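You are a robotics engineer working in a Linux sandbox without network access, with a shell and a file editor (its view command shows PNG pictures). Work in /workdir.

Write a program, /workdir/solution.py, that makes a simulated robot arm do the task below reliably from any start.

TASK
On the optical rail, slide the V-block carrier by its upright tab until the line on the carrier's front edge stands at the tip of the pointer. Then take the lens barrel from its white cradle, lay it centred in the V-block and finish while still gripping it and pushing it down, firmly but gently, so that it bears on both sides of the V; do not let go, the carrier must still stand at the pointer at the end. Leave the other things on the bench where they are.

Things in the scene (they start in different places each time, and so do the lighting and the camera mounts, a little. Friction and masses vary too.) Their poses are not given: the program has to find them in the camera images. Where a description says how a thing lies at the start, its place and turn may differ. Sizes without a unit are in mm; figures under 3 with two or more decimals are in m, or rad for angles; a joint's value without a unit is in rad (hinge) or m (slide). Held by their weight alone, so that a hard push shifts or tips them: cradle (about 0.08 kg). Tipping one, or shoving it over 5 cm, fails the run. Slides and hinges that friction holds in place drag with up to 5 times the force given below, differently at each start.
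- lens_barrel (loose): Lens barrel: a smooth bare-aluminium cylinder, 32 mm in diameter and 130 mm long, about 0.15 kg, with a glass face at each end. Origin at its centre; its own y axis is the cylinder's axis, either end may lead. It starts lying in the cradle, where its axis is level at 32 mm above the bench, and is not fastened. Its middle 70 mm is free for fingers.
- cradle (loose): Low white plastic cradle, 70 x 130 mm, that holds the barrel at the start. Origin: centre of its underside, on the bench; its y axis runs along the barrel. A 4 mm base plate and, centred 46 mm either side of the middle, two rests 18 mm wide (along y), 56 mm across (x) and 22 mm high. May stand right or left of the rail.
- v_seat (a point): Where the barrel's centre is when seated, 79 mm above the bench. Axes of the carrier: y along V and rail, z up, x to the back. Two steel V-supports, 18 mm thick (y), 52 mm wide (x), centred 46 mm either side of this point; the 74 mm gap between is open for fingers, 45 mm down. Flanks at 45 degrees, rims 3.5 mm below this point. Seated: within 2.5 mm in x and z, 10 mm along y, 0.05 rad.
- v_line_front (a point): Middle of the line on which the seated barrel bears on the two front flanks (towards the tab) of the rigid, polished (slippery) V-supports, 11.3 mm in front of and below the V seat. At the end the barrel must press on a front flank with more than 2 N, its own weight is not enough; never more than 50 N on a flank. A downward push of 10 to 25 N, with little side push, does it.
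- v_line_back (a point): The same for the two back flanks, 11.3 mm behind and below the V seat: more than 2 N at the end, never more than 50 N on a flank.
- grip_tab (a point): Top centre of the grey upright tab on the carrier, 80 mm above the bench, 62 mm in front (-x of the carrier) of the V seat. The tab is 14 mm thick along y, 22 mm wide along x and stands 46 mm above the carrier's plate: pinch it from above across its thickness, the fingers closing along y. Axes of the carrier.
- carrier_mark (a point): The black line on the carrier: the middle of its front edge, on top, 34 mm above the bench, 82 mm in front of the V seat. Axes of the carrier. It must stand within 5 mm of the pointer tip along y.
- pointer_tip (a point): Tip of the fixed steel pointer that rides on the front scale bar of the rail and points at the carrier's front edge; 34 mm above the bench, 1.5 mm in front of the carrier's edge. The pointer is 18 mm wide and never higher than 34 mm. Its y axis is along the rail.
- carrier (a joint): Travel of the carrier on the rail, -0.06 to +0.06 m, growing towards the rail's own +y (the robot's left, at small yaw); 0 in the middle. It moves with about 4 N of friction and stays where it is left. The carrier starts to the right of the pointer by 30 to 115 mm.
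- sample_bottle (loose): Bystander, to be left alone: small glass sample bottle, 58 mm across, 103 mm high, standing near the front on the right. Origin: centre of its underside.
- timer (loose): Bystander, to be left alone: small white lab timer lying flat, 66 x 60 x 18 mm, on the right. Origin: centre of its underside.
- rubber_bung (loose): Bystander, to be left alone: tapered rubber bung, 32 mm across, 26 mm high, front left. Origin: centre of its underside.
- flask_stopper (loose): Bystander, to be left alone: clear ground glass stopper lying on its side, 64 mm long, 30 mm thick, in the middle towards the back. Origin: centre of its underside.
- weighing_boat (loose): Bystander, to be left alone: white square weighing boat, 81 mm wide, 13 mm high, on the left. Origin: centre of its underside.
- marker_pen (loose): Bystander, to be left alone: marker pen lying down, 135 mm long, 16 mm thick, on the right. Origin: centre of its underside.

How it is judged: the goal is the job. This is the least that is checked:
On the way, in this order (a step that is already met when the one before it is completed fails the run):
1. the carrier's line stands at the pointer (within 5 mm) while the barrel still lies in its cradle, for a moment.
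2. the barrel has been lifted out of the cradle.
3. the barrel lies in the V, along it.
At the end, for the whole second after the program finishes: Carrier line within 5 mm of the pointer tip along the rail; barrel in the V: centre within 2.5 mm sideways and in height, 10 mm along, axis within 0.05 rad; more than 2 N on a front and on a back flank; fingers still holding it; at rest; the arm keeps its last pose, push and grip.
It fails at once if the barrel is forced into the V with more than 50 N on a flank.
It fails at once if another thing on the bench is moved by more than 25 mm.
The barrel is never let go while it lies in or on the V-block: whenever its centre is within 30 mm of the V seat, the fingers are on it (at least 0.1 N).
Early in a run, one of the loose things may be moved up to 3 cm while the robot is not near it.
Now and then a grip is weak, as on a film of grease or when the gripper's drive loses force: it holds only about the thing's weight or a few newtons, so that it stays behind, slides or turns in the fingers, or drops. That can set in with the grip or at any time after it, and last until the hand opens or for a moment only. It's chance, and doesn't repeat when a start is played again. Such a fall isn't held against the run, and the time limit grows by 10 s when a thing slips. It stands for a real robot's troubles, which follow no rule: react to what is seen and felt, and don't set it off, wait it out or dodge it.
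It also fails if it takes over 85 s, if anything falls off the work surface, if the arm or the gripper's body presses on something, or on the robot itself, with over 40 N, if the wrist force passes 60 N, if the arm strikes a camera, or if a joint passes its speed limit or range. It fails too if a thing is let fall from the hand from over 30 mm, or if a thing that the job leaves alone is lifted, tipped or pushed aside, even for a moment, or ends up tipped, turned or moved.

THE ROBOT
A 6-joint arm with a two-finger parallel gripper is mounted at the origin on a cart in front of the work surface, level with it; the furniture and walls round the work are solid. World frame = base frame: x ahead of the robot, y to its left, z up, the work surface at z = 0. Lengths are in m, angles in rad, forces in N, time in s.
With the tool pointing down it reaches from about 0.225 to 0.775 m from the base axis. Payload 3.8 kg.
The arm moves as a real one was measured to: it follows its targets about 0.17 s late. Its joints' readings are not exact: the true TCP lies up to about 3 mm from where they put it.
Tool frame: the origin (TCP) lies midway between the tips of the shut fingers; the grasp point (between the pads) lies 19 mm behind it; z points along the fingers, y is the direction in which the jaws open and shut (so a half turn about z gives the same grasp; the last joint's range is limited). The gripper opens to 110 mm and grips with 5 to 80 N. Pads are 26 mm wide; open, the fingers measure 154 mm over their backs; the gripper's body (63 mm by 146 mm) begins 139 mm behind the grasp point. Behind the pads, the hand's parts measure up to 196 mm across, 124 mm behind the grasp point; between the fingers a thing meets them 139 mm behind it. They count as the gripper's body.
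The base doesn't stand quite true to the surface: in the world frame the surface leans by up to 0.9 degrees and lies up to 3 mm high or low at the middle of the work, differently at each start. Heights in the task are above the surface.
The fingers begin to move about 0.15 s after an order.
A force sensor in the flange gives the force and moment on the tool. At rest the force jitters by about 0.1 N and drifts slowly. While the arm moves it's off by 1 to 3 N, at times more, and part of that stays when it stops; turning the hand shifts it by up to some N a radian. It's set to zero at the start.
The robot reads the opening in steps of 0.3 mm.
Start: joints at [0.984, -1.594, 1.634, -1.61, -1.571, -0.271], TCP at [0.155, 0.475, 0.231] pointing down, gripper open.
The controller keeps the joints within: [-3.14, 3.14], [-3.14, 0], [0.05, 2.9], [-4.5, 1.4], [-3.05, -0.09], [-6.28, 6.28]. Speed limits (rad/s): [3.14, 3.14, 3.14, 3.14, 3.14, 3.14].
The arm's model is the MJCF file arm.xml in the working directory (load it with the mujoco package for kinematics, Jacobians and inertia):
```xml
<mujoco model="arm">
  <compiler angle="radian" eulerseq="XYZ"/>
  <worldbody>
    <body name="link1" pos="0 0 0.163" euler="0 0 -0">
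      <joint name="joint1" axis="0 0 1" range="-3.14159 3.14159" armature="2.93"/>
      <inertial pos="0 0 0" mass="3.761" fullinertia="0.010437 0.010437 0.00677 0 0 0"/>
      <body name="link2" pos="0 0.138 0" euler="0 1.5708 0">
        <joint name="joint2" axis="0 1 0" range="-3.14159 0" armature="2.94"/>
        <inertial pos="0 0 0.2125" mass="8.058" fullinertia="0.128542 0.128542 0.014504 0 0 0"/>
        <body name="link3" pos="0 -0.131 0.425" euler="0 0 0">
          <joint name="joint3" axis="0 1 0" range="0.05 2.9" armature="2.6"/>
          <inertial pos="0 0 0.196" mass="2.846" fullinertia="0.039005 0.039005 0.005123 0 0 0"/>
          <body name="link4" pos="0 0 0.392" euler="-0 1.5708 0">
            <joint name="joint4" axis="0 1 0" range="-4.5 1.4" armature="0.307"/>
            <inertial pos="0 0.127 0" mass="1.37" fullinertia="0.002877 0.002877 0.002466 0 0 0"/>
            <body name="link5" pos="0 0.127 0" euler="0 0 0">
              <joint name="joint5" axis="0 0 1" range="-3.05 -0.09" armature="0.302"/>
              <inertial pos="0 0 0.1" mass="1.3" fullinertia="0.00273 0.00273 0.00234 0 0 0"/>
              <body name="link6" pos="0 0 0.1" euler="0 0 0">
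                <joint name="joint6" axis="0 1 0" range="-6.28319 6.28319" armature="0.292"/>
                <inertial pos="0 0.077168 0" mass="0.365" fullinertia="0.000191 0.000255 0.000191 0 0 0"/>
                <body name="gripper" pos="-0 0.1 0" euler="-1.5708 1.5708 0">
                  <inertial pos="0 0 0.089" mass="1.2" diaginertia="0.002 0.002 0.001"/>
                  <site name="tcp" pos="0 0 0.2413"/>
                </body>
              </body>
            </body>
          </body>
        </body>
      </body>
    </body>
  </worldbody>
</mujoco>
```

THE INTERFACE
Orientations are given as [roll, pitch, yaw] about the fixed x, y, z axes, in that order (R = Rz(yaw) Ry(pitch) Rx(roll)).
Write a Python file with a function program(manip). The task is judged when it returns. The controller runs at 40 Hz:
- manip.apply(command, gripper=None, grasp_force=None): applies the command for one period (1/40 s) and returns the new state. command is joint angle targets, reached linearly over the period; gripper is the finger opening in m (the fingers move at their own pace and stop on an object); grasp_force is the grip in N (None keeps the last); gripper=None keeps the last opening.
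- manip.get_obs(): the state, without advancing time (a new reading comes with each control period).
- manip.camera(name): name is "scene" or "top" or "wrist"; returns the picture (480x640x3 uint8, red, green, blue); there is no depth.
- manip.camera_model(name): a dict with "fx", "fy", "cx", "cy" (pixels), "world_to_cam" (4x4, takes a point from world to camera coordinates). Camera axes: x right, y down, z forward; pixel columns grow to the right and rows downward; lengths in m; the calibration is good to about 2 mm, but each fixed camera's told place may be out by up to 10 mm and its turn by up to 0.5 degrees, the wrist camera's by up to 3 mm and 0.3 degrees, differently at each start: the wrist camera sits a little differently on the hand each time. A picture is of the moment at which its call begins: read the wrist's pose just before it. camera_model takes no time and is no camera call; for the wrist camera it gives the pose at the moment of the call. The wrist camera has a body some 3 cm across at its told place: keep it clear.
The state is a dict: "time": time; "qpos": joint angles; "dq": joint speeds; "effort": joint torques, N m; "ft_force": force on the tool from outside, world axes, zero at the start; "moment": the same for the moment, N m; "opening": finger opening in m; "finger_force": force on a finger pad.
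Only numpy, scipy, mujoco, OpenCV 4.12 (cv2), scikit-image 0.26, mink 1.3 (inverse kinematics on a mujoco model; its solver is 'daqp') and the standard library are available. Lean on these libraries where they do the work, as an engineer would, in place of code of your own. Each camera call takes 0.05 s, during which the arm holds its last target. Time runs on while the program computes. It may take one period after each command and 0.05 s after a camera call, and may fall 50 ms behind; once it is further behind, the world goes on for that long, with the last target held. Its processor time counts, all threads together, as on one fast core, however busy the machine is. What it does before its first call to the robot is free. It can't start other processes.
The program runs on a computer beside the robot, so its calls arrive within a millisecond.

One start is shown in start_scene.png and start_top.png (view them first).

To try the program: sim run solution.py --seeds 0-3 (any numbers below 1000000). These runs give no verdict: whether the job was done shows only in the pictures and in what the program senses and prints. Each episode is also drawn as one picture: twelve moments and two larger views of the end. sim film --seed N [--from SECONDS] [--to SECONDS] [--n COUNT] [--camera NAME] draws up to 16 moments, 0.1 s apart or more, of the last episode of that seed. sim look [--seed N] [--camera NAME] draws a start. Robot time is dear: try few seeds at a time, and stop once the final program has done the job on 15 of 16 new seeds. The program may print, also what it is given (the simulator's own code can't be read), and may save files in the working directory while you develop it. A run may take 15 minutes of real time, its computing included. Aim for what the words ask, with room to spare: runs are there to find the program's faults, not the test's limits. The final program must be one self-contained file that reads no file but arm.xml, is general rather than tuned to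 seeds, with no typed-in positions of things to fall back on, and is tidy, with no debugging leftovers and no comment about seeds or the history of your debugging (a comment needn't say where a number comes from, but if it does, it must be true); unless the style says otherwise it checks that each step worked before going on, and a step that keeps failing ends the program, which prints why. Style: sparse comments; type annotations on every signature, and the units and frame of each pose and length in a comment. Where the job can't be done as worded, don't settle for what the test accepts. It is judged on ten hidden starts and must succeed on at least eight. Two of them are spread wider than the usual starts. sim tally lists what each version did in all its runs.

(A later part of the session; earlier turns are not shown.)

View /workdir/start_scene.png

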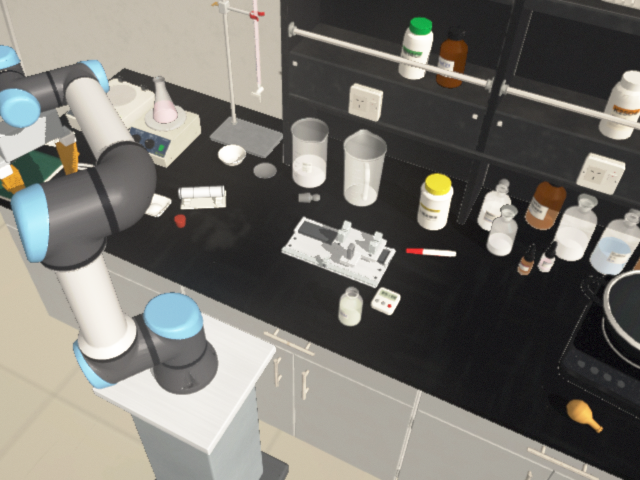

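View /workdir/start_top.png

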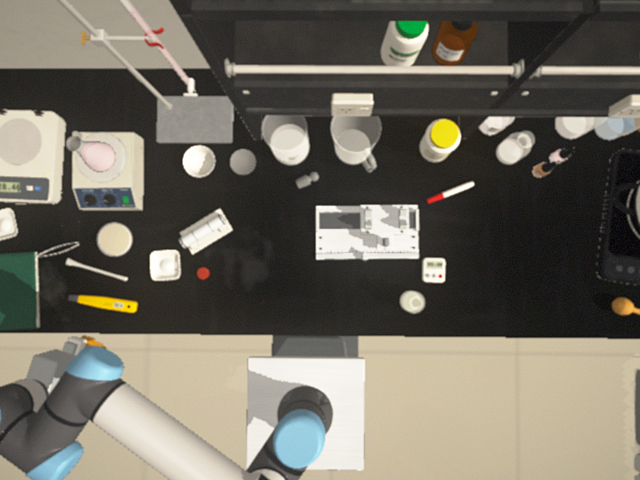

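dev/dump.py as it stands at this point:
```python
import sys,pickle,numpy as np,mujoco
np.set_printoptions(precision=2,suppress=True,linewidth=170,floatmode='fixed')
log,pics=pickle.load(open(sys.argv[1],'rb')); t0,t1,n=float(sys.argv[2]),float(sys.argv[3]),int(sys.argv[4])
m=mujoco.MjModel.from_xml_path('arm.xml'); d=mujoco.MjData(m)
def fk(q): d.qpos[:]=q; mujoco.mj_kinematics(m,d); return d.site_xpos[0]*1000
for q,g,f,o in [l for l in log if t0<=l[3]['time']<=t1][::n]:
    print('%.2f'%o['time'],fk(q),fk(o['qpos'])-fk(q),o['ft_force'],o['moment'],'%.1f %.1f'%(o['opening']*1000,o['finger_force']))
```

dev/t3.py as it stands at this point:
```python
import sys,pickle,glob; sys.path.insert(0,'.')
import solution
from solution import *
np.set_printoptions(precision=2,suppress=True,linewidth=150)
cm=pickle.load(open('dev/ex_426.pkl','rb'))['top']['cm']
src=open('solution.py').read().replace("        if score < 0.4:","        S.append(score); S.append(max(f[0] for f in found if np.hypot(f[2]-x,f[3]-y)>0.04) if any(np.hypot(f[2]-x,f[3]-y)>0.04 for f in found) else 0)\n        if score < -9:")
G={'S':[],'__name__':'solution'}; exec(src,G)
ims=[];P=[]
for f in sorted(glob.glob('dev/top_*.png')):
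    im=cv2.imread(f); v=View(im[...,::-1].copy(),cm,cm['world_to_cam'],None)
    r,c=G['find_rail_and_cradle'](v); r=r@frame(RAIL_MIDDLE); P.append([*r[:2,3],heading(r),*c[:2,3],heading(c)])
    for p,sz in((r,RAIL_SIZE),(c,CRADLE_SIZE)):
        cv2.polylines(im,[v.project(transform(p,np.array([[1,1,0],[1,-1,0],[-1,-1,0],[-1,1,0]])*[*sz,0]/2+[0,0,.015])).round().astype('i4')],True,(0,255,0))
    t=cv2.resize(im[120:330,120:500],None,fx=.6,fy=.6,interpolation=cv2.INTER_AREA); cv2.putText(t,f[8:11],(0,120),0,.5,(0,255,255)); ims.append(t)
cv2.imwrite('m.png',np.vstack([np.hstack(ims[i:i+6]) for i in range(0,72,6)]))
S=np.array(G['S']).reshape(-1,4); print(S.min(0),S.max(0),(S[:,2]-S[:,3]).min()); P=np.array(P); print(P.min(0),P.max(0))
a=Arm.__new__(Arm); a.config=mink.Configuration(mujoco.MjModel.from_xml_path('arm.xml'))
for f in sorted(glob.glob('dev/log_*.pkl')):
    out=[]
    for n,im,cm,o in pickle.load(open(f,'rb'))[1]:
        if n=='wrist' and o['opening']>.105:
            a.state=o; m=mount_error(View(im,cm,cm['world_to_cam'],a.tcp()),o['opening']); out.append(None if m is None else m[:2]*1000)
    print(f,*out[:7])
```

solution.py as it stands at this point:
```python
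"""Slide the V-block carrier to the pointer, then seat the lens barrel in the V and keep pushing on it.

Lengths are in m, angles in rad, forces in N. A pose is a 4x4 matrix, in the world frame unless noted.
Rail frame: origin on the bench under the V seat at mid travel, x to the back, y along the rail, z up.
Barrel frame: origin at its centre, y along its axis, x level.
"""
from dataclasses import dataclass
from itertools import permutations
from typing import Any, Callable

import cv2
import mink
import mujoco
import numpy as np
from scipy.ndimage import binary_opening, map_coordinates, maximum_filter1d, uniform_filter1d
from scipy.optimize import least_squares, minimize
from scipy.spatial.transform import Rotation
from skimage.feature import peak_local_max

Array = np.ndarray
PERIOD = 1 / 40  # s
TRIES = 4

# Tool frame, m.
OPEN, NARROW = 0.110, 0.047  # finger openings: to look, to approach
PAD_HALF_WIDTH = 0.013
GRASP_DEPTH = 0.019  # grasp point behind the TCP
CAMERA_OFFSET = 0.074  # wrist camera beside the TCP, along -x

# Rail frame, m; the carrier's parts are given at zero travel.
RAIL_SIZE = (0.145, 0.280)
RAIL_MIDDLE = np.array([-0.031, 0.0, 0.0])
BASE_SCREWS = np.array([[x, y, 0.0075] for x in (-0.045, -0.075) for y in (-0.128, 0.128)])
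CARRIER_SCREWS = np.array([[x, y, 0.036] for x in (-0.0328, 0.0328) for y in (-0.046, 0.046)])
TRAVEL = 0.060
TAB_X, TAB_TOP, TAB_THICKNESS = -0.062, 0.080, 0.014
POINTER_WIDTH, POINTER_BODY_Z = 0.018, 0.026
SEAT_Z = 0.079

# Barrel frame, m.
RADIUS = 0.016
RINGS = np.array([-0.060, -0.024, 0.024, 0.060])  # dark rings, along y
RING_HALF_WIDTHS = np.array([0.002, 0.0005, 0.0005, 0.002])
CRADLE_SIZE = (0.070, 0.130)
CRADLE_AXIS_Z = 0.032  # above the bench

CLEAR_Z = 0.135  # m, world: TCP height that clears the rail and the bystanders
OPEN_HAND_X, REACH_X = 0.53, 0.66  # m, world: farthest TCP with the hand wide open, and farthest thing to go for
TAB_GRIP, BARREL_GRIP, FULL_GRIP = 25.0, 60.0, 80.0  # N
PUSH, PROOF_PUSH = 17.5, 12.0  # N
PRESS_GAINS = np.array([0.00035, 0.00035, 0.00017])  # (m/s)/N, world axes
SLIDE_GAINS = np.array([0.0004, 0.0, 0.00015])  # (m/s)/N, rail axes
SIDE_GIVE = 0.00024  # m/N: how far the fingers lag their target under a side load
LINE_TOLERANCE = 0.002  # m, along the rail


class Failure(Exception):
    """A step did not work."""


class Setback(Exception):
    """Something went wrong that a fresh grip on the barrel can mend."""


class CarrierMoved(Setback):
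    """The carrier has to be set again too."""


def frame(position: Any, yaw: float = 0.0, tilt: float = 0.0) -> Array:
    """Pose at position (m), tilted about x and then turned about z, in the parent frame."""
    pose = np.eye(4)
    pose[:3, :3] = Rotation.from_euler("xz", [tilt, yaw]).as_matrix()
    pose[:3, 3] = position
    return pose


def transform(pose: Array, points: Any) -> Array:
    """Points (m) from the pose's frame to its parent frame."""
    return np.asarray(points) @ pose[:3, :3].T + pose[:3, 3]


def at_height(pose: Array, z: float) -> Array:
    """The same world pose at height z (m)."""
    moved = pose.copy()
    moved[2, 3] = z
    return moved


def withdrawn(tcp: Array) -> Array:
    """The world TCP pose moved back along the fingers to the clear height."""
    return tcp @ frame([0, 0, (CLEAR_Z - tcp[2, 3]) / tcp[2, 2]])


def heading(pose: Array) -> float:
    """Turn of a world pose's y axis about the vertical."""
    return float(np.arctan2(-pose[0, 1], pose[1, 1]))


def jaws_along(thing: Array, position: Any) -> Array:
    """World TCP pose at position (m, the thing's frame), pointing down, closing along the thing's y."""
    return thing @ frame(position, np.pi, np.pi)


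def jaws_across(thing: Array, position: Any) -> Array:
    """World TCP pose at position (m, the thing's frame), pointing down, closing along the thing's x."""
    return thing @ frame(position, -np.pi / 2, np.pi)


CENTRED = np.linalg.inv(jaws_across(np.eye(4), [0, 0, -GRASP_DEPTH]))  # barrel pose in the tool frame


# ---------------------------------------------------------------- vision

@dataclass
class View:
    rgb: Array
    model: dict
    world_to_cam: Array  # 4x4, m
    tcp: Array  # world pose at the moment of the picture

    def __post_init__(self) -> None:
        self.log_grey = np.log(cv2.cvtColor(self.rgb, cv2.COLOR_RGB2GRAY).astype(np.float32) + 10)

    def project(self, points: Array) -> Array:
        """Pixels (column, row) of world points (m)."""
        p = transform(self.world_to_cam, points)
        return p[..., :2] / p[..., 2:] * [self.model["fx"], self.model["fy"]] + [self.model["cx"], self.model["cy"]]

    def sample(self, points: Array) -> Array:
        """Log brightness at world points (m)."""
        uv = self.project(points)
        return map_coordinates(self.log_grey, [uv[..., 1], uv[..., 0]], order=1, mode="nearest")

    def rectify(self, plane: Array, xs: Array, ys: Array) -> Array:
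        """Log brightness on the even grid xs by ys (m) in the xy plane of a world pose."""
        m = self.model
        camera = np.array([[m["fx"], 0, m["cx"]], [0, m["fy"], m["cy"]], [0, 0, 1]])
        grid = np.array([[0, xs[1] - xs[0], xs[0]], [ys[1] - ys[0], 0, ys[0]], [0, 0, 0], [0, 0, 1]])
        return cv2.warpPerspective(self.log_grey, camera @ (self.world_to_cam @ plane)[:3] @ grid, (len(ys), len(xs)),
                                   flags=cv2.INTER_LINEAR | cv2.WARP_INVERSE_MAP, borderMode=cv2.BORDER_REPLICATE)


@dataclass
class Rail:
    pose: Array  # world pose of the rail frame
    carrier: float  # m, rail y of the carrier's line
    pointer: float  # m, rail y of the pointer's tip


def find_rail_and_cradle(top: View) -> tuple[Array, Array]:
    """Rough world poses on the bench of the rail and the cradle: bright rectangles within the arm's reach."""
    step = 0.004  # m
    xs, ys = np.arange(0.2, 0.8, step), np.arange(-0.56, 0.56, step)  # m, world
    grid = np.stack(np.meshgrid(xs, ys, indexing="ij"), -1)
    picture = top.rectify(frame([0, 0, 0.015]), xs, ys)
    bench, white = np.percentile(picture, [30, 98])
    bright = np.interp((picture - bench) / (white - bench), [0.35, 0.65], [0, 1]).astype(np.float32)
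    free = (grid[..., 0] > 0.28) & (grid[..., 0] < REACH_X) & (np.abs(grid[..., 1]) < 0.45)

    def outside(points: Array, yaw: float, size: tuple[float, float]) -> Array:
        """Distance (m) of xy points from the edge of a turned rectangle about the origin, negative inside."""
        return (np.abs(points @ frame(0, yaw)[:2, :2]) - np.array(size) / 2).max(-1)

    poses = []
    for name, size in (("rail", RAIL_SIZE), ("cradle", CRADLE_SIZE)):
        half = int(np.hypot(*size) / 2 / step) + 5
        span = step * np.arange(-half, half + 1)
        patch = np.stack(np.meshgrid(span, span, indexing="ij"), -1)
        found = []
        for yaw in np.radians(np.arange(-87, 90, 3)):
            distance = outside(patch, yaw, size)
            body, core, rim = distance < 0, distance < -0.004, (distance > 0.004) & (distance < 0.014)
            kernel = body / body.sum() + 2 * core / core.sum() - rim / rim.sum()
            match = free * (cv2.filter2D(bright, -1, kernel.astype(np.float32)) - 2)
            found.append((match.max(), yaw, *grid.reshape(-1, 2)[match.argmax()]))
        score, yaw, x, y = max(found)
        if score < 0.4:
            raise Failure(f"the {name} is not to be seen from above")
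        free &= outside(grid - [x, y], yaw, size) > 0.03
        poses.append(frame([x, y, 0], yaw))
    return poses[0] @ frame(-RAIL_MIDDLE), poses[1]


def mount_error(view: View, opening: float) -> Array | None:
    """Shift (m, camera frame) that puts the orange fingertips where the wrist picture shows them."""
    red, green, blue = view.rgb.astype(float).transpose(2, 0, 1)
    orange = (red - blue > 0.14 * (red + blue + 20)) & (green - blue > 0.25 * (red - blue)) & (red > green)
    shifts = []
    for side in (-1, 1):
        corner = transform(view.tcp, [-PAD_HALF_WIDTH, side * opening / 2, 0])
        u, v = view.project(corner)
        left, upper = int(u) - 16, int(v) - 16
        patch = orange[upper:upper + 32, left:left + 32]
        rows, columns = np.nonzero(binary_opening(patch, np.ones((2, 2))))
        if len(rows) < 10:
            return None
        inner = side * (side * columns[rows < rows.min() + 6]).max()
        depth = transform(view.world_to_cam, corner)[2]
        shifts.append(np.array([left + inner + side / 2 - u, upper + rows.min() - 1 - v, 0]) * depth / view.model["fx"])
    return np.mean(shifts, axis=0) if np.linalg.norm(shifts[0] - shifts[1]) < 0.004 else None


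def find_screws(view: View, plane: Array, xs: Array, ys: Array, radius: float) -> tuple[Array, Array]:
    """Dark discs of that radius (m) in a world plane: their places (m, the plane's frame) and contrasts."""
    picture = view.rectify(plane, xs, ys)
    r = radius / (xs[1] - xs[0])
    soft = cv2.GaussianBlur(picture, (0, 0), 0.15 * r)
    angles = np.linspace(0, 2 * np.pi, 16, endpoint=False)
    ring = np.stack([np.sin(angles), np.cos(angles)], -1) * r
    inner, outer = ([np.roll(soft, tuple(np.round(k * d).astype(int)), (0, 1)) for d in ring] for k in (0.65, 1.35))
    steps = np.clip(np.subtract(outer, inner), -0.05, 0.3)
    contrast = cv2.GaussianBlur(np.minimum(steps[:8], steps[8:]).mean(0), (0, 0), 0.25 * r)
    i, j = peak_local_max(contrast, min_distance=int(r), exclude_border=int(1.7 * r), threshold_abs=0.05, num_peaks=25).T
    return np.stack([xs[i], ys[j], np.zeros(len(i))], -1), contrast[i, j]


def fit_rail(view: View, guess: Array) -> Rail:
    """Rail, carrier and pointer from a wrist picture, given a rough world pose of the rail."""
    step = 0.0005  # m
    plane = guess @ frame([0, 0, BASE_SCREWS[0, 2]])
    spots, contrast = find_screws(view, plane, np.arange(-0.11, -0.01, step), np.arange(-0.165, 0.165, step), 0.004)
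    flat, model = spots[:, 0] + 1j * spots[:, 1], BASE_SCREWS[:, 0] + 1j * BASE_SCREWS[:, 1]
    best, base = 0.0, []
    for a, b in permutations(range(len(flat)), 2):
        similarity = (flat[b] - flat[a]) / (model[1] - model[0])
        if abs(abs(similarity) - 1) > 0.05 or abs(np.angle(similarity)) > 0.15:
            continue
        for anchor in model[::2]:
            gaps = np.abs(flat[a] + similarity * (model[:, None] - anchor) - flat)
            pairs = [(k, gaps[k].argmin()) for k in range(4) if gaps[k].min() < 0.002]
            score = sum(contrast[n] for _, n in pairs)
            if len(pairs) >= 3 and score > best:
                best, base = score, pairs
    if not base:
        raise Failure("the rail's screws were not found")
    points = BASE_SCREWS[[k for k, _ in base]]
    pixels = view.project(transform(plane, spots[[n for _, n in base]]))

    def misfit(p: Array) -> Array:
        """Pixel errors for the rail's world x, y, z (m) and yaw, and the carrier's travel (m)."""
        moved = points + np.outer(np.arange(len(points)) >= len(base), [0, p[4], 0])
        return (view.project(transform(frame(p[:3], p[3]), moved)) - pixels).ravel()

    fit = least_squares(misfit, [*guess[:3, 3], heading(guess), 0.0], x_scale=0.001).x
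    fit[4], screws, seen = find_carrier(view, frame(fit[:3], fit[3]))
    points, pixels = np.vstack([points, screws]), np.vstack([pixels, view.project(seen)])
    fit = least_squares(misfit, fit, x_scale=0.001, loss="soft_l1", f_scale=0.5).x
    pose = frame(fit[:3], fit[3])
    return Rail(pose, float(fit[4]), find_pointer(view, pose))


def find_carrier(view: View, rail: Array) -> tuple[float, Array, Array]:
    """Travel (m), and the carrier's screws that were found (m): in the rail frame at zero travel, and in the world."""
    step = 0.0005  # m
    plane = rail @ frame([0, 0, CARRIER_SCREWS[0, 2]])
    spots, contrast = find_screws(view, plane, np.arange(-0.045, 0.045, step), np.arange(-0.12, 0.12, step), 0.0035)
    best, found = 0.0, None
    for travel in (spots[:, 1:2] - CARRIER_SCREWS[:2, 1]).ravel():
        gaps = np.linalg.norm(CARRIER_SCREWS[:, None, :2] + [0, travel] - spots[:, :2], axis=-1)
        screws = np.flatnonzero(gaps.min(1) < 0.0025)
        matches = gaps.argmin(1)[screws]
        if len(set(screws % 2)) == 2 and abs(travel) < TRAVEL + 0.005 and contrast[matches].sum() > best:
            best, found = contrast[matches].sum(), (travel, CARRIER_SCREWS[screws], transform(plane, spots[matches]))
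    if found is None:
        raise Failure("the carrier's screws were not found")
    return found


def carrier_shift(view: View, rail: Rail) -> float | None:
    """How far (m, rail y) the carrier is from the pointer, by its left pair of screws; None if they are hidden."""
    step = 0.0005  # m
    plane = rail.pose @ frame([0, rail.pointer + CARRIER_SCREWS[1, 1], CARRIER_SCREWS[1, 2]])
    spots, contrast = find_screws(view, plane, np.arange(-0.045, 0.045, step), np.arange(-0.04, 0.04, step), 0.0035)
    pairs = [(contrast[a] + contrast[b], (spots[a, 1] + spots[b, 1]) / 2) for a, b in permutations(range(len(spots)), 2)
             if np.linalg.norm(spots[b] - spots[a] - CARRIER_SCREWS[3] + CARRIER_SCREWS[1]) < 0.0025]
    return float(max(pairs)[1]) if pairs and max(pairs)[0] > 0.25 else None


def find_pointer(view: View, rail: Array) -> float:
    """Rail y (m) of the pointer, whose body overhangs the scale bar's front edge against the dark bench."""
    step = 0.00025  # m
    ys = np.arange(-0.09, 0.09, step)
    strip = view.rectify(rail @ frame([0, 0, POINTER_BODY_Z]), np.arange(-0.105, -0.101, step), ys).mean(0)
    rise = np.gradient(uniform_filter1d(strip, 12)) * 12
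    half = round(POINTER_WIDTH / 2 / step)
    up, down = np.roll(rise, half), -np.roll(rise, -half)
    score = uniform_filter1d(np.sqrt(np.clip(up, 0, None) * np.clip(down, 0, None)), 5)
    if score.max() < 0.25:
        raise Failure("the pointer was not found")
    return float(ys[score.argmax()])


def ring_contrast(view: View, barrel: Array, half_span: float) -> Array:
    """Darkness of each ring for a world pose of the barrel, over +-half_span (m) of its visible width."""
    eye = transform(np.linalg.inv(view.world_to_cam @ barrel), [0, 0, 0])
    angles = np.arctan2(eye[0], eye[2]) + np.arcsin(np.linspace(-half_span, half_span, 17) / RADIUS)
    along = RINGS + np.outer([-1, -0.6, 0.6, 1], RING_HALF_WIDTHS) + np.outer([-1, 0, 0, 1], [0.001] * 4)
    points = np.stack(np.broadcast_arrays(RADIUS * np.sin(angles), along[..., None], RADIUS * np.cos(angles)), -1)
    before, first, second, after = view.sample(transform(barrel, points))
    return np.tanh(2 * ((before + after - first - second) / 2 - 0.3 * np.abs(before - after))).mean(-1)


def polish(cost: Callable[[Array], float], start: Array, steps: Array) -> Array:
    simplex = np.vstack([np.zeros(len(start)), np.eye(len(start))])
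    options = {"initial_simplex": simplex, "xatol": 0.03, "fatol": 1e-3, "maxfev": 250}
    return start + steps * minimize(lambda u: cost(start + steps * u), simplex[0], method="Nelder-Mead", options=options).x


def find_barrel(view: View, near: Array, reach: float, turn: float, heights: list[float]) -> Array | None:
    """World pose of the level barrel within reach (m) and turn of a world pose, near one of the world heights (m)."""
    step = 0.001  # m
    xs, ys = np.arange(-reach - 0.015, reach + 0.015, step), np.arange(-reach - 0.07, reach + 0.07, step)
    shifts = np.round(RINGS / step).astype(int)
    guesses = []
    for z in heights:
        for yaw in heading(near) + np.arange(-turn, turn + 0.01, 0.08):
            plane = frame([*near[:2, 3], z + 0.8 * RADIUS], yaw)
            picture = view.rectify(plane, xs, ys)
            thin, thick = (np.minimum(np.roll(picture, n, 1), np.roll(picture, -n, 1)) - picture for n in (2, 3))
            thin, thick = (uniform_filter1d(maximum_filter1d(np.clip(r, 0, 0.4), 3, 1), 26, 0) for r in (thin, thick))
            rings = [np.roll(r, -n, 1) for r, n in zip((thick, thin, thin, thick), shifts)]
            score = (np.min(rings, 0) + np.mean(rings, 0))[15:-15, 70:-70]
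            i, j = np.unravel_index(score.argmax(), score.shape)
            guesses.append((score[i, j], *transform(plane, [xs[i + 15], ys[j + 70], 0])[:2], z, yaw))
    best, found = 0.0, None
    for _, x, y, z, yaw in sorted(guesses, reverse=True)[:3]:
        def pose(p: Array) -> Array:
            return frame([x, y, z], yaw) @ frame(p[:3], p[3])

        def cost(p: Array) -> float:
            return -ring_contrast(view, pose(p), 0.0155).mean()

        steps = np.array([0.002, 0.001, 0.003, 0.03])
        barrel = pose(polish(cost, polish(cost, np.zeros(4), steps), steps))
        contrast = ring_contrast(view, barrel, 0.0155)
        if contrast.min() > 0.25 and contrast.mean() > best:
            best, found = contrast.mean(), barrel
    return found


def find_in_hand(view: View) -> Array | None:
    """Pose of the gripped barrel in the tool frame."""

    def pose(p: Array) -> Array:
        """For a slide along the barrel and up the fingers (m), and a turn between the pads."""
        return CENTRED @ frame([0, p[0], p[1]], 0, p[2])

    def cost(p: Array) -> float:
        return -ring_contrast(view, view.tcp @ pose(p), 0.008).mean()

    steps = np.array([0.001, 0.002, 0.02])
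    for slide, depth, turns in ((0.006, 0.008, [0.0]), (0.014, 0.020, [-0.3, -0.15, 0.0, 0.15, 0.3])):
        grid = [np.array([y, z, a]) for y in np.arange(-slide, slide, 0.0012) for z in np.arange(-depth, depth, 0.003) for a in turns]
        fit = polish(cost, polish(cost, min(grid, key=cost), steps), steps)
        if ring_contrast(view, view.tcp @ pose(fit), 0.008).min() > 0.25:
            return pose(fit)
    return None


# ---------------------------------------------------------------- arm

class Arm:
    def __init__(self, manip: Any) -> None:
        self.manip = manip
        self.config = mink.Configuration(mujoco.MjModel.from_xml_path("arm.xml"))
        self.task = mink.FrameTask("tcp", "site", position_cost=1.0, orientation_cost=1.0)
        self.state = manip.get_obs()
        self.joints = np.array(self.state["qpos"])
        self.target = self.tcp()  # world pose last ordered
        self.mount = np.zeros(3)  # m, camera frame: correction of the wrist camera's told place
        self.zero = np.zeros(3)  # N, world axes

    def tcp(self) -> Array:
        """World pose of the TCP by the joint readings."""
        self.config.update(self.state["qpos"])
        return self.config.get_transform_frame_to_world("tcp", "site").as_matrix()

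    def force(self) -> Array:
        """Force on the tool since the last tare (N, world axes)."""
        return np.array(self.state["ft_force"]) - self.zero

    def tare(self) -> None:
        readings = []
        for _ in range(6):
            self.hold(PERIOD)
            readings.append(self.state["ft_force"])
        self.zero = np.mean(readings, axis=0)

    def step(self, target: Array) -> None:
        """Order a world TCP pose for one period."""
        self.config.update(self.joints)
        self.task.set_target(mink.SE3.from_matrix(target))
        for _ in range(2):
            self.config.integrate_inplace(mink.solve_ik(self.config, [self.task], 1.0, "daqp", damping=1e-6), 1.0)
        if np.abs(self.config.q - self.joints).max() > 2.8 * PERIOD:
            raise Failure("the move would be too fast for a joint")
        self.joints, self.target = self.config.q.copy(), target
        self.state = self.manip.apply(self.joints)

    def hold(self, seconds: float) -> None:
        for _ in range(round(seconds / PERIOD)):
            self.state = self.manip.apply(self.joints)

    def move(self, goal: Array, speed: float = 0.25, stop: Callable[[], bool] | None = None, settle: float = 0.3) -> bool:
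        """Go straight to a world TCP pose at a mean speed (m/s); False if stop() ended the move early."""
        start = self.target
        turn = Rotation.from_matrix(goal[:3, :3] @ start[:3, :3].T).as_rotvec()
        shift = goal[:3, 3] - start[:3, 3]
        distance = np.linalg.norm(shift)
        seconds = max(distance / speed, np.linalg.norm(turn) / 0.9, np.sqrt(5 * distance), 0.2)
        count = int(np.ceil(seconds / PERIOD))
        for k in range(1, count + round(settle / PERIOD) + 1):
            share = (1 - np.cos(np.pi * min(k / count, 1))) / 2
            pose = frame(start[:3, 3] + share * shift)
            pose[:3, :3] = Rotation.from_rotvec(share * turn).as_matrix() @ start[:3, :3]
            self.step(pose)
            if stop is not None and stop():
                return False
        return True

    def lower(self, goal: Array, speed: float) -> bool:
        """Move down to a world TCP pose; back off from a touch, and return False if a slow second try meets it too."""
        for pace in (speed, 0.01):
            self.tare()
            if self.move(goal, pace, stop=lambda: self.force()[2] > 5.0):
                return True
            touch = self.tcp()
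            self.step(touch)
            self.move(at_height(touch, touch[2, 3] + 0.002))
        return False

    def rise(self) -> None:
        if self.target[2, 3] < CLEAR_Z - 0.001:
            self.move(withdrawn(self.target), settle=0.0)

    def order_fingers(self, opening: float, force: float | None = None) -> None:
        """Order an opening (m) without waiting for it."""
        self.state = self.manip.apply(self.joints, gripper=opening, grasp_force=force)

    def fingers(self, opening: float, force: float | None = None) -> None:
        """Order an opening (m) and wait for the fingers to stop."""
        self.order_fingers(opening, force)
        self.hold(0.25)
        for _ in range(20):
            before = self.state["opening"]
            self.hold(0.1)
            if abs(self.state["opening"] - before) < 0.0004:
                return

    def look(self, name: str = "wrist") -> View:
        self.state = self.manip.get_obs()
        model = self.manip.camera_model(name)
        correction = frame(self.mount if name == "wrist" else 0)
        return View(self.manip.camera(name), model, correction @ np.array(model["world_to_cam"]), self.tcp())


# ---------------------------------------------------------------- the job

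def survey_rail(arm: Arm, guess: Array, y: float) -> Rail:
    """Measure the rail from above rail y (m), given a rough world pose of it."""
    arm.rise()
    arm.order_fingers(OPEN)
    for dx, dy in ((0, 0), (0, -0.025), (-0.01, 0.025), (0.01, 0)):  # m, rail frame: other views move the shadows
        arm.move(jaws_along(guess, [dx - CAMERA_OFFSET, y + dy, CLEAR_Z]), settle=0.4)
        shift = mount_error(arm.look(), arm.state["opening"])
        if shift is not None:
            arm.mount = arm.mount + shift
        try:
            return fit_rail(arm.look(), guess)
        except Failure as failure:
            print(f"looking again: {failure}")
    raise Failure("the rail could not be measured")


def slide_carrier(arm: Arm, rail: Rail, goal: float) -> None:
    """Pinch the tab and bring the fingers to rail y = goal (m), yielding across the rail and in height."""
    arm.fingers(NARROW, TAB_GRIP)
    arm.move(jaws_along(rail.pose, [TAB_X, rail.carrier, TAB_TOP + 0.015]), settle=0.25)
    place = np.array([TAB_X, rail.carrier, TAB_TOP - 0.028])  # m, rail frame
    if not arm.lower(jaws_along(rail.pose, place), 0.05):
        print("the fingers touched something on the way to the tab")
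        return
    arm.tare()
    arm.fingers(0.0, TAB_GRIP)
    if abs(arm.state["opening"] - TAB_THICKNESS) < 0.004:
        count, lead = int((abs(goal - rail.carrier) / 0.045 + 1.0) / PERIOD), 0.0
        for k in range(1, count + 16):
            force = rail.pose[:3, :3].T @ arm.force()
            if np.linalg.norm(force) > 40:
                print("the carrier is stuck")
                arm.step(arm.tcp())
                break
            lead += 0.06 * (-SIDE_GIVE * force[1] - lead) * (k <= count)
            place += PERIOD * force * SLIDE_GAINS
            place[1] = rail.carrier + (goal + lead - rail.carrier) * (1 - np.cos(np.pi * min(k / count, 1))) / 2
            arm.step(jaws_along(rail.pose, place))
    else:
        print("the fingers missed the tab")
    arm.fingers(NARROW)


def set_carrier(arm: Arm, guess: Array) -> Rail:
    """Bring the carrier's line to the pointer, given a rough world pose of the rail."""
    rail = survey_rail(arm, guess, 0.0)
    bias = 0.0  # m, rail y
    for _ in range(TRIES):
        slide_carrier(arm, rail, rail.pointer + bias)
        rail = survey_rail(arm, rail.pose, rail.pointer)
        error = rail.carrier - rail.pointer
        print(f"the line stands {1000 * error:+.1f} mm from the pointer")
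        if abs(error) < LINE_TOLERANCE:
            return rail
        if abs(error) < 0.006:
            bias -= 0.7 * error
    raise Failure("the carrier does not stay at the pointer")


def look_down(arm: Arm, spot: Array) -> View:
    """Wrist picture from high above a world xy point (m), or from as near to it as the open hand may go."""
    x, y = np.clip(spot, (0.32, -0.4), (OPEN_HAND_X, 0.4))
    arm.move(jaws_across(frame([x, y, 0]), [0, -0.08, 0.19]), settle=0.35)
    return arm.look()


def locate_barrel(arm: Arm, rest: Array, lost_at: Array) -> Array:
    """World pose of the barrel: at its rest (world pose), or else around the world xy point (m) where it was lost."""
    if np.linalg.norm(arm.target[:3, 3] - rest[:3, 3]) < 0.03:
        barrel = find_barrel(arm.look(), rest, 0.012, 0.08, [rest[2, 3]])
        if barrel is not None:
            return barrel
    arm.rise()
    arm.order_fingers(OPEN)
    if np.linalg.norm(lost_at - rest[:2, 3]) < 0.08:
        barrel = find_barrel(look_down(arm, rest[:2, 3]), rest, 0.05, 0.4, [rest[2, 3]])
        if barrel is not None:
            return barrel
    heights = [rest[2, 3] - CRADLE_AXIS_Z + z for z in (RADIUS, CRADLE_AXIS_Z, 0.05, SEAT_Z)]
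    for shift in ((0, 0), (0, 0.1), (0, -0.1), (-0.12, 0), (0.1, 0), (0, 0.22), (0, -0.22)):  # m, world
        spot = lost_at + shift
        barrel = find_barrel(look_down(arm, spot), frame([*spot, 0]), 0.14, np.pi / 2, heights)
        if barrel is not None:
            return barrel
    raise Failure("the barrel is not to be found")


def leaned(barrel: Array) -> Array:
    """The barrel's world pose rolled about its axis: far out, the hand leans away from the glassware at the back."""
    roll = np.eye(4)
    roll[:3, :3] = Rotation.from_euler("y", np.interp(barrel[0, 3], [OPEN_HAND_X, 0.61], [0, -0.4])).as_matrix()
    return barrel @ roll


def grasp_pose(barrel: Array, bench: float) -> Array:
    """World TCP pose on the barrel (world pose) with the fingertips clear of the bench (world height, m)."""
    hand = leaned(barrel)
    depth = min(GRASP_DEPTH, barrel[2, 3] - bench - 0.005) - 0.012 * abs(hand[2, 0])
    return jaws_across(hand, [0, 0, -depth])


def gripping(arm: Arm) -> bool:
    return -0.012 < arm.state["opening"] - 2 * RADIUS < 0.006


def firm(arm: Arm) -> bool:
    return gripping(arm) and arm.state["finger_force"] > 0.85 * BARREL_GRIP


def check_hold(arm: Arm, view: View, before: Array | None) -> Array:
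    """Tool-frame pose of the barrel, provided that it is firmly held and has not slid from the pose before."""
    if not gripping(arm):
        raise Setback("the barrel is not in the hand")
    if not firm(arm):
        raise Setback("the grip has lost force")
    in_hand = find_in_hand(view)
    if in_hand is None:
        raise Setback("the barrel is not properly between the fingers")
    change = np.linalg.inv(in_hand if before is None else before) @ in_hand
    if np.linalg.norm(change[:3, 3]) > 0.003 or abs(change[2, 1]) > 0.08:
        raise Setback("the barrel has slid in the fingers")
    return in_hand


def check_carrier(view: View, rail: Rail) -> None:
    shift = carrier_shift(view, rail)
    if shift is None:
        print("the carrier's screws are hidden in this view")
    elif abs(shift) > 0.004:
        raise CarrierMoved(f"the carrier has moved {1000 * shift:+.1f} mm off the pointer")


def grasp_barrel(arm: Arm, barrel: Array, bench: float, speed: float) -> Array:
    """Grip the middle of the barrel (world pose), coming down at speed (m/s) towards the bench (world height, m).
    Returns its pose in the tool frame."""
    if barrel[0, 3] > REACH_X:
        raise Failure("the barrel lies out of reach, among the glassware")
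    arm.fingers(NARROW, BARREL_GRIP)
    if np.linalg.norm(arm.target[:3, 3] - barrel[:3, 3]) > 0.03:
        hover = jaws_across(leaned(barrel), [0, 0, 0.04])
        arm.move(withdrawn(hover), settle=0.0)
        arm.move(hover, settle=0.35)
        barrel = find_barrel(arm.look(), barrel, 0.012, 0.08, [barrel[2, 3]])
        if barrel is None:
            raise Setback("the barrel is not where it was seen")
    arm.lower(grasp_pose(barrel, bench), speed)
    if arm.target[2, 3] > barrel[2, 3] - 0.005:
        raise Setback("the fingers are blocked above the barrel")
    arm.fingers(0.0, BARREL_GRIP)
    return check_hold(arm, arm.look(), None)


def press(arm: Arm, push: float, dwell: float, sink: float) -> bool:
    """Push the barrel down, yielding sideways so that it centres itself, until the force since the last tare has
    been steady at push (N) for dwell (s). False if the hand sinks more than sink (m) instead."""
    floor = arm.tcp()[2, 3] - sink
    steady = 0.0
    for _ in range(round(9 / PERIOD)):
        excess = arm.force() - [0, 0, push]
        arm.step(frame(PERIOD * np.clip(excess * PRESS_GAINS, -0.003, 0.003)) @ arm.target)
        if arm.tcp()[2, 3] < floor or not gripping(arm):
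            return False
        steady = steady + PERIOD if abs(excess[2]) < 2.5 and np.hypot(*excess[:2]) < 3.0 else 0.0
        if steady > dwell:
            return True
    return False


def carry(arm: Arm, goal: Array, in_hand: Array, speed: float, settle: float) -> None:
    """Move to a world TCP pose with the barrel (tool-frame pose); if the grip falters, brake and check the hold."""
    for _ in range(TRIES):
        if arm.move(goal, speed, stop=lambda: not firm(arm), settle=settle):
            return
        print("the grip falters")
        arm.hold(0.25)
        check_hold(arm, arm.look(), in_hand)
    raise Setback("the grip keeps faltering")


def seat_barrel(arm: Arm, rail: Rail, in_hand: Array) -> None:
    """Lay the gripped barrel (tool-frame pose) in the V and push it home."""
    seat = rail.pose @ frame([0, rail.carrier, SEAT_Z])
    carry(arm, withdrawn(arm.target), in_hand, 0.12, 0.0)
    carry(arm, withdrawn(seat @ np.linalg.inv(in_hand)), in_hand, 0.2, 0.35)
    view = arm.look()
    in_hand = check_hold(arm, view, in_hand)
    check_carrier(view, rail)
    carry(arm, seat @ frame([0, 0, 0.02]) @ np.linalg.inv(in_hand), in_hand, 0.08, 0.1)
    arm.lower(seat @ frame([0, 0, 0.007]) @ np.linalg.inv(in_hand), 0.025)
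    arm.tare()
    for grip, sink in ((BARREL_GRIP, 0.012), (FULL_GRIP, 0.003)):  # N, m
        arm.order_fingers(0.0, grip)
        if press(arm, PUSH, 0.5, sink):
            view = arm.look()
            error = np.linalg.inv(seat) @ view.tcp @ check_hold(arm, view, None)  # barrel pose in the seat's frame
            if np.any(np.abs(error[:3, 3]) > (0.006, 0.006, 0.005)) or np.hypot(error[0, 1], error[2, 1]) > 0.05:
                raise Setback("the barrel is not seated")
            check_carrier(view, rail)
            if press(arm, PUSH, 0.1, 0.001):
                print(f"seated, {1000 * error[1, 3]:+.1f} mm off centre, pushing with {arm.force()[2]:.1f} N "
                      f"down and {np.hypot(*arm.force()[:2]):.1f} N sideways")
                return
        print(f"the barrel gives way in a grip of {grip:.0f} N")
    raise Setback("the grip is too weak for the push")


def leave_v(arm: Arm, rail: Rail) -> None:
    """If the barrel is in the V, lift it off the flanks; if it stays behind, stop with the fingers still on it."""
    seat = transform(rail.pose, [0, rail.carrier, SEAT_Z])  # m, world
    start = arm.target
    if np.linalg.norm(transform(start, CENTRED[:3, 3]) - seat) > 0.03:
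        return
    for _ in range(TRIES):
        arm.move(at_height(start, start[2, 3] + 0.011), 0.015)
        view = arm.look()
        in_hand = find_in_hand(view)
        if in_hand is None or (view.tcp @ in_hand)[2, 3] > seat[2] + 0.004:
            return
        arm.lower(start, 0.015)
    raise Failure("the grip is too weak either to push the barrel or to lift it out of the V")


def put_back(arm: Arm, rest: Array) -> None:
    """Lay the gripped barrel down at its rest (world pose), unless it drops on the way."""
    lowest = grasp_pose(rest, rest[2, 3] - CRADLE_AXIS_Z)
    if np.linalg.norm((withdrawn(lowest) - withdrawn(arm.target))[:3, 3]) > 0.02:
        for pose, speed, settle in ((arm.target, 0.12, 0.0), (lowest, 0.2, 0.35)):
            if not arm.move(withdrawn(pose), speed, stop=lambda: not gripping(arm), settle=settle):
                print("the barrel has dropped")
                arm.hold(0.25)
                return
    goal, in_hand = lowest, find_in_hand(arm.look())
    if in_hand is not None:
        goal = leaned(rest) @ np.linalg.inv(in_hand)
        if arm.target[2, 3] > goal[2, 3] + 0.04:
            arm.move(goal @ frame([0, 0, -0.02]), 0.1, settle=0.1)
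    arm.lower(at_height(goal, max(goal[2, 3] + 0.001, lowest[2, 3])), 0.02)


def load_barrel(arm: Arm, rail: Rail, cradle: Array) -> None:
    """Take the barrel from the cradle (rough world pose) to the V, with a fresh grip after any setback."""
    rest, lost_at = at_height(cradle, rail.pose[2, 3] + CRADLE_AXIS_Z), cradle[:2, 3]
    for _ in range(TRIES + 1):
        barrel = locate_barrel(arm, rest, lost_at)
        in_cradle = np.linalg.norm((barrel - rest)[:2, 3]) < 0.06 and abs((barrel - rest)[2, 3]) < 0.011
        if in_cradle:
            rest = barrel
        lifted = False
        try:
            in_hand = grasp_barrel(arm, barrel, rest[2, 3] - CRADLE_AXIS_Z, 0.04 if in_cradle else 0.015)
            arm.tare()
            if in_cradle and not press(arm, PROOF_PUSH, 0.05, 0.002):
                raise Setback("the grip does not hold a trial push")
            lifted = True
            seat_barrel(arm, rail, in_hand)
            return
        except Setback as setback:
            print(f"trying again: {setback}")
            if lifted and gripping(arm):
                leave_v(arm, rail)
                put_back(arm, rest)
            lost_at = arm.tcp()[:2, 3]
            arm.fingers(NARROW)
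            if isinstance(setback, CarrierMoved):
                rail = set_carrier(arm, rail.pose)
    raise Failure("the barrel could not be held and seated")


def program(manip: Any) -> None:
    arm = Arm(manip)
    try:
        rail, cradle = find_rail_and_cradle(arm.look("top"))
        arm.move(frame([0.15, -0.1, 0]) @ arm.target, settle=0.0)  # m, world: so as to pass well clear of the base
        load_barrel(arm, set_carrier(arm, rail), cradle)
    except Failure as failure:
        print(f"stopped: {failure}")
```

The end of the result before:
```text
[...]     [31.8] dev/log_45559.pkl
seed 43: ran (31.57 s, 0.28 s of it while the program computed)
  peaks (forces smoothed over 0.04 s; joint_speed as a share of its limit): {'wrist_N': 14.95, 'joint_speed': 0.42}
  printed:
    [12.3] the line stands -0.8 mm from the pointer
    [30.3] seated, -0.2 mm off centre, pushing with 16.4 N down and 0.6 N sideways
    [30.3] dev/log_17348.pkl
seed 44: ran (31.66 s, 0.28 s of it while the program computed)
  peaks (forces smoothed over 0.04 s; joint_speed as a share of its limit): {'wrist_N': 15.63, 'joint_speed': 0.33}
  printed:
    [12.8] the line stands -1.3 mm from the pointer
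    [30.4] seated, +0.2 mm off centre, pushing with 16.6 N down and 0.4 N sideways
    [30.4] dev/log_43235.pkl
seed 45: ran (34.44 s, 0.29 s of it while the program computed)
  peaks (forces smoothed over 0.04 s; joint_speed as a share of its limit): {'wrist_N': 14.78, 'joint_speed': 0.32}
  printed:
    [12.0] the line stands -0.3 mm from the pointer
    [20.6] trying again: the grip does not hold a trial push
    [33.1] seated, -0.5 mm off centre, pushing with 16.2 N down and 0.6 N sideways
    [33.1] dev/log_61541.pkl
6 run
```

```bash
cd /workdir; python3 dev/dump.py dev/log_72956.pkl 19.5 27 12; echo; python3 dev/dump.py dev/log_61541.pkl 19 21 10
cat > dev/t4.py <<'E'
import sys,pickle,glob; sys.path.insert(0,'.')
np=__import__('numpy'); np.set_printoptions(precision=2,suppress=True,linewidth=170)
src=open('solution.py').read().replace("    if score.max() < 0.25:","    S.append(('ptr',round(float(score.max()),2),round(float(score[abs(ys-ys[score.argmax()])>.006].max()),2)))\n    if score.max() < 0.25:").replace("    if not base:","    S.append(('base',len(base),round(float(best),2)))\n    if not base:").replace("    if found is None:\n        raise Failure(\"the carr","    S.append(('car',len(found[1]),round(float(best),2)))\n    if found is None:\n        raise Failure(\"the carr")
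import types; M=types.ModuleType('sol'); sys.modules['sol']=M; M.S=[]; exec(src,M.__dict__)
a=M.Arm.__new__(M.Arm); a.config=M.mink.Configuration(M.mujoco.MjModel.from_xml_path('arm.xml'))
for f in sorted(glob.glob('dev/log_*.pkl')):
    P=pickle.load(open(f,'rb'))[1]; V=[]
    for n,im,cm,o in P: a.state=o; V.append(M.View(im,cm,cm['world_to_cam'],a.tcp()))
    r,c=M.find_rail_and_cradle(V[0]); m=M.mount_error(V[1],P[1][3]['opening']); M.S.clear()
    for v in V[1:]: v.world_to_cam=M.frame(m)@v.world_to_cam
    R=M.fit_rail(V[2],r); R2=M.fit_rail(V[3],R.pose)
    ih=[M.ring_contrast(v,v.tcp@h,.008).min() for v,p in zip(V,P) if p[3]['opening']<.035 for h in [M.find_in_hand(v)] if h is not None]
    print(f[8:13],*[x[1:] for x in M.S],'dptr %.1f'%((R.pointer-R2.pointer)*1e3),((R.pose-R2.pose)[:3,3]*1e3),((r-R.pose)[:2,3]*1e3),'%.2f'%min(ih+[9]))
E
python3 dev/t4.py
```

```bash
cd /workdir; ls -t pics | head -3; sed -n 1,110p solution.py
```

```text
19.50 [524.44 159.36  14.38] [-0.02 -0.00 -0.01] [-0.55 -1.57  0.06] [-0.07  0.00 -0.01] 28.7 60.0
19.85 [524.44 159.36  14.33] [0.00 0.01 0.05] [ 0.01 -1.34  0.23] [-0.07 -0.01 -0.01] 30.6 4.7
20.15 [524.43 159.36  13.73] [ 0.03 -0.00  0.32] [-0.28 -1.31  1.03] [-0.07  0.03  0.00] 30.6 4.7
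20.45 [524.44 159.37  13.14] [ 0.01 -0.01  0.33] [-0.04 -1.51  1.19] [-0.07  0.03 -0.01] 30.6 4.7
20.75 [524.46 159.39  12.57] [ 0.02 -0.02  0.33] [-0.15 -1.01  1.48] [-0.07  0.03  0.00] 30.6 4.7
21.05 [524.47 159.42  12.01] [ 0.02 -0.01  0.32] [-0.21 -1.31  1.52] [-0.07  0.03 -0.01] 30.6 4.7
21.35 [524.47 159.42  12.01] [-0.01  0.00  0.00] [-0.29 -0.99  0.90] [-0.05 -0.00 -0.01] 46.0 0.0
21.70 [524.47 159.42  12.01] [-0.01 -0.01 -0.01] [ 0.19 -0.92  1.13] [-0.05 -0.00 -0.01] 47.0 0.0
22.00 [524.47 159.42  12.01] [ 0.00 -0.01 -0.00] [ 0.03 -1.22  0.81] [-0.05 -0.00 -0.01] 47.0 0.0
22.30 [523.97 159.90  14.74] [ 0.30 -0.34 -1.89] [ 0.04 -1.56  0.21] [-0.07 -0.00 -0.01] 47.0 0.0
22.60 [523.97 159.90  14.74] [ 0.03 -0.01 -0.06] [-0.02 -1.86 -0.20] [-0.08  0.02 -0.01] 47.0 0.0
22.90 [523.97 159.90  14.74] [-0.01  0.00 -0.01] [-0.12 -2.00 -0.40] [-0.09 -0.03 -0.01] 26.4 60.0
23.25 [523.97 159.90  14.58] [-0.01 -0.01  0.13] [-0.29 -1.89 -0.31] [-0.09  0.00 -0.00] 26.4 60.2
23.55 [523.86 159.89  14.11] [0.14 0.00 0.43] [-2.21 -2.31  5.12] [-0.19  0.75 -0.01] 26.4 60.2
23.85 [523.62 159.87  13.85] [0.37 0.01 0.55] [-1.92 -2.20  7.02] [-0.19  0.64 -0.00] 26.4 60.2
24.15 [523.47 159.85  13.61] [0.46 0.02 0.63] [-0.98 -2.07  6.82] [-0.16  0.32  0.01] 26.4 60.2
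24.45 [523.40 159.86  13.37] [0.52 0.01 0.67] [-0.25 -1.88  6.99] [-0.13  0.16  0.01] 26.4 60.2
24.75 [523.35 159.87  13.13] [0.56 0.01 0.70] [-0.55 -2.01  6.99] [-0.13  0.09  0.02] 26.4 60.2
25.05 [523.32 159.89  12.90] [ 0.58 -0.00  0.71] [-0.32 -1.71  6.78] [-0.14  0.02  0.02] 26.4 60.2
25.35 [523.31 159.91  12.68] [ 0.59 -0.02  0.72] [ 0.14 -1.78  7.32] [-0.15 -0.02  0.02] 26.4 60.1
25.65 [523.32 159.94  12.46] [ 0.58 -0.03  0.71] [-0.14 -1.82  7.61] [-0.18  0.00  0.02] 26.4 60.1
25.95 [523.32 159.95  12.24] [ 0.57 -0.03  0.71] [-0.07 -1.82  7.53] [-0.19  0.02  0.02] 26.4 60.1
26.25 [523.30 159.97  12.04] [ 0.59 -0.05  0.71] [-0.26 -2.09  7.52] [-0.20  0.01  0.02] 26.4 60.1
26.55 [523.29 159.97  11.98] [ 0.19 -0.01  0.26] [-0.14 -1.44  0.15] [-0.06  0.04 -0.01] 40.2 0.0
26.90 [523.29 159.97  11.98] [ 0.01 -0.00  0.01] [-0.26 -1.36  0.37] [-0.06  0.00 -0.01] 47.0 0.0

19.02 [512.01 292.84  12.71] [ 0.00 -0.00  0.00] [-0.39  0.41  0.57] [-0.02 -0.04  0.01] 28.0 30.1
19.27 [511.99 292.84  12.23] [0.05 0.02 0.36] [-1.33  0.36  3.24] [-0.14  0.31  0.02] 28.0 30.1
19.52 [511.89 292.82  11.84] [0.15 0.06 0.44] [-0.99  0.41  3.38] [-0.09  0.21  0.01] 28.0 30.1
19.77 [511.84 292.82  11.45] [0.19 0.07 0.48] [-1.06  0.60  3.71] [-0.06  0.10  0.02] 28.0 30.1
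20.02 [511.81 292.84  11.05] [0.22 0.05 0.50] [-0.46  0.46  3.46] [-0.05  0.04  0.02] 28.0 30.1
20.27 [511.78 292.86  10.66] [0.22 0.05 0.50] [-0.75  0.66  3.35] [-0.05 -0.01  0.03] 28.0 30.1
20.52 [511.76 292.89  10.27] [0.23 0.04 0.51] [-0.54  0.97  3.67] [-0.06 -0.05  0.03] 28.0 30.1
20.77 [511.76 292.89  10.19] [0.15 0.03 0.21] [-0.77  0.78  0.77] [-0.02 -0.02  0.03] 37.0 0.0
05717 (4, 1.02) (4, 0.89) (1.02, 0.05) (4, 1.07) (4, 0.96) (0.96, 0.1) dptr -0.5 [ 0.6  -0.72 -0.28] [-5.83 -8.23] 0.73
17348 (4, 1.1) (4, 0.98) (1.62, 0.78) (4, 1.1) (4, 1.0) (1.63, 0.21) dptr -0.3 [ 0.18 -0.06 -0.39] [-3.59  6.09] 0.85
21178 (4, 1.08) (4, 0.91) (0.8, 0.16) (4, 1.08) (4, 0.99) (0.99, 0.13) dptr 0.0 [ 0.4  -0.61 -0.15] [-9.81  6.75] 0.71
21568 (4, 1.09) (4, 0.97) (1.3, 0.04) (4, 1.08) (4, 0.98) (1.3, 0.18) dptr -0.3 [ 0.26 -0.2  -0.18] [ 3.17 10.74] 0.67
24756 (4, 1.09) (4, 1.03) (1.46, 0.13) (4, 1.1) (4, 1.07) (1.6, 0.3) dptr -0.3 [ 0.43 -0.1   1.21] [-9.72 -1.05] 0.86
27127 (4, 1.1) (4, 0.92) (0.56, 0.23) (4, 1.08) (4, 0.97) (1.25, 0.23) dptr 0.0 [ 0.72 -0.9  -0.52] [ 3.64 10.11] 0.70
27194 (4, 1.06) (4, 0.98) (0.69, 0.04) (4, 1.03) (4, 0.96) (1.12, 0.12) dptr -0.3 [ 0.74 -0.67 -0.18] [-8.07  9.83] 0.73
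43235 (4, 1.1) (4, 1.04) (1.67, 0.49) (4, 1.09) (4, 1.08) (1.67, 0.53) dptr -0.5 [ 0.98 -0.04 -0.9 ] [8.25 5.26] 0.83
45559 (4, 1.06) (4, 0.96) (1.01, 0.19) (4, 1.09) (4, 1.02) (1.14, 0.15) dptr 0.0 [ 0.35 -0.19  0.13] [-1.65 -5.16] 0.66
50576 (4, 1.08) (4, 1.03) (1.5, 0.12) (4, 1.09) (4, 1.0) (1.5, 0.22) dptr 0.0 [ 0.46 -0.1  -0.2 ] [6.94 7.36] 9.00
57450 (4, 1.06) (4, 0.98) (1.25, 0.13) (4, 1.1) (4, 1.02) (1.32, 0.24) dptr -0.8 [ 0.73 -0.06 -0.22] [-6.11 -5.99] 0.88
61541 (4, 1.1) (4, 1.05) (1.48, 0.97) (4, 1.11) (4, 1.03) (1.56, 0.39) dptr 0.0 [ 0.6  -0.01 -0.17] [ 8.99 -5.74] 0.89
61584 (4, 1.06) (4, 0.97) (1.48, 0.17) (4, 1.09) (4, 1.01) (1.67, 0.26) dptr 0.3 [ 0.47 -0.82  0.19] [-7.76 -0.8 ] 0.86
72069 (4, 1.07) (4, 0.95) (1.6, 0.2) (4, 1.08) (4, 0.99) (1.62, 0.2) dptr 0.3 [ 0.45 -0.31  0.25] [-1.67 -0.75] 0.56
72956 (4, 1.11) (4, 0.99) (1.26, 0.24) (4, 1.1) (4, 1.02) (1.32, 0.17) dptr 0.0 [ 0.48 -0.29 -0.54] [-10.72  10.36] 0.72
93019 (4, 1.09) (4, 1.0) (1.19, 0.69) (4, 1.09) (4, 1.07) (1.77, 0.23) dptr 0.0 [ 0.54 -0.23  0.32] [10.38  4.63] 0.64
94499 (4, 1.09) (4, 1.0) (0.93, 0.06) (4, 1.09) (4, 1.02) (1.21, 0.17) dptr 0.0 [ 0.33 -0.47  0.08] [-13.29 -11.32] 0.87
96866 (4, 1.07) (4, 0.97) (1.41, 0.21) (4, 1.1) (4, 0.92) (1.4, 0.22) dptr 0.0 [-0.18 -0.19  0.13] [-2.24 18.22] 0.68
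99403 (4, 1.08) (4, 0.98) (1.5, 0.62) (4, 1.09) (4, 0.96) (1.52, 0.23) dptr 0.0 [ 0.5  -0.21  0.54] [-4.28  4.9 ] 0.86
```

```text
film_26_45.png
film_26_44.png
film_26_43.png
"""Slide the V-block carrier to the pointer, then seat the lens barrel in the V and keep pushing on it.

Lengths are in m, angles in rad, forces in N. A pose is a 4x4 matrix, in the world frame unless noted.
Rail frame: origin on the bench under the V seat at mid travel, x to the back, y along the rail, z up.
Barrel frame: origin at its centre, y along its axis, x level.
"""
from dataclasses import dataclass
from itertools import permutations
from typing import Any, Callable

import cv2
import mink
import mujoco
import numpy as np
from scipy.ndimage import binary_opening, map_coordinates, maximum_filter1d, uniform_filter1d
from scipy.optimize import least_squares, minimize
from scipy.spatial.transform import Rotation
from skimage.feature import peak_local_max

Array = np.ndarray
PERIOD = 1 / 40  # s
TRIES = 4

# Tool frame, m.
OPEN, NARROW = 0.110, 0.047  # finger openings: to look, to approach
PAD_HALF_WIDTH = 0.013
GRASP_DEPTH = 0.019  # grasp point behind the TCP
CAMERA_OFFSET = 0.074  # wrist camera beside the TCP, along -x

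# Rail frame, m; the carrier's parts are given at zero travel.
RAIL_SIZE = (0.145, 0.280)
RAIL_MIDDLE = np.array([-0.031, 0.0, 0.0])
BASE_SCREWS = np.array([[x, y, 0.0075] for x in (-0.045, -0.075) for y in (-0.128, 0.128)])
CARRIER_SCREWS = np.array([[x, y, 0.036] for x in (-0.0328, 0.0328) for y in (-0.046, 0.046)])
TRAVEL = 0.060
TAB_X, TAB_TOP, TAB_THICKNESS = -0.062, 0.080, 0.014
POINTER_WIDTH, POINTER_BODY_Z = 0.018, 0.026
SEAT_Z = 0.079

# Barrel frame, m.
RADIUS = 0.016
RINGS = np.array([-0.060, -0.024, 0.024, 0.060])  # dark rings, along y
RING_HALF_WIDTHS = np.array([0.002, 0.0005, 0.0005, 0.002])
CRADLE_SIZE = (0.070, 0.130)
CRADLE_AXIS_Z = 0.032  # above the bench

CLEAR_Z = 0.135  # m, world: TCP height that clears the rail and the bystanders
OPEN_HAND_X, REACH_X = 0.53, 0.66  # m, world: farthest TCP with the hand wide open, and farthest thing to go for
TAB_GRIP, BARREL_GRIP, FULL_GRIP = 25.0, 60.0, 80.0  # N
PUSH, PROOF_PUSH = 17.5, 12.0  # N
PRESS_GAINS = np.array([0.00035, 0.00035, 0.00017])  # (m/s)/N, world axes
SLIDE_GAINS = np.array([0.0004, 0.0, 0.00015])  # (m/s)/N, rail axes
SIDE_GIVE = 0.00024  # m/N: how far the fingers lag their target under a side load
LINE_TOLERANCE = 0.002  # m, along the rail


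class Failure(Exception):
    """A step did not work."""


class Setback(Exception):
    """Something went wrong that a fresh grip on the barrel can mend."""


class CarrierMoved(Setback):
    """The carrier has to be set again too."""


def frame(position: Any, yaw: float = 0.0, tilt: float = 0.0) -> Array:
    """Pose at position (m), tilted about x and then turned about z, in the parent frame."""
    pose = np.eye(4)
    pose[:3, :3] = Rotation.from_euler("xz", [tilt, yaw]).as_matrix()
    pose[:3, 3] = position
    return pose


def transform(pose: Array, points: Any) -> Array:
    """Points (m) from the pose's frame to its parent frame."""
    return np.asarray(points) @ pose[:3, :3].T + pose[:3, 3]


def at_height(pose: Array, z: float) -> Array:
    """The same world pose at height z (m)."""
    moved = pose.copy()
    moved[2, 3] = z
    return moved


def withdrawn(tcp: Array) -> Array:
    """The world TCP pose moved back along the fingers to the clear height."""
    return tcp @ frame([0, 0, (CLEAR_Z - tcp[2, 3]) / tcp[2, 2]])


def heading(pose: Array) -> float:
    """Turn of a world pose's y axis about the vertical."""
    return float(np.arctan2(-pose[0, 1], pose[1, 1]))


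def jaws_along(thing: Array, position: Any) -> Array:
    """World TCP pose at position (m, the thing's frame), pointing down, closing along the thing's y."""
    return thing @ frame(position, np.pi, np.pi)


def jaws_across(thing: Array, position: Any) -> Array:
    """World TCP pose at position (m, the thing's frame), pointing down, closing along the thing's x."""
    return thing @ frame(position, -np.pi / 2, np.pi)


CENTRED = np.linalg.inv(jaws_across(np.eye(4), [0, 0, -GRASP_DEPTH]))  # barrel pose in the tool frame
```

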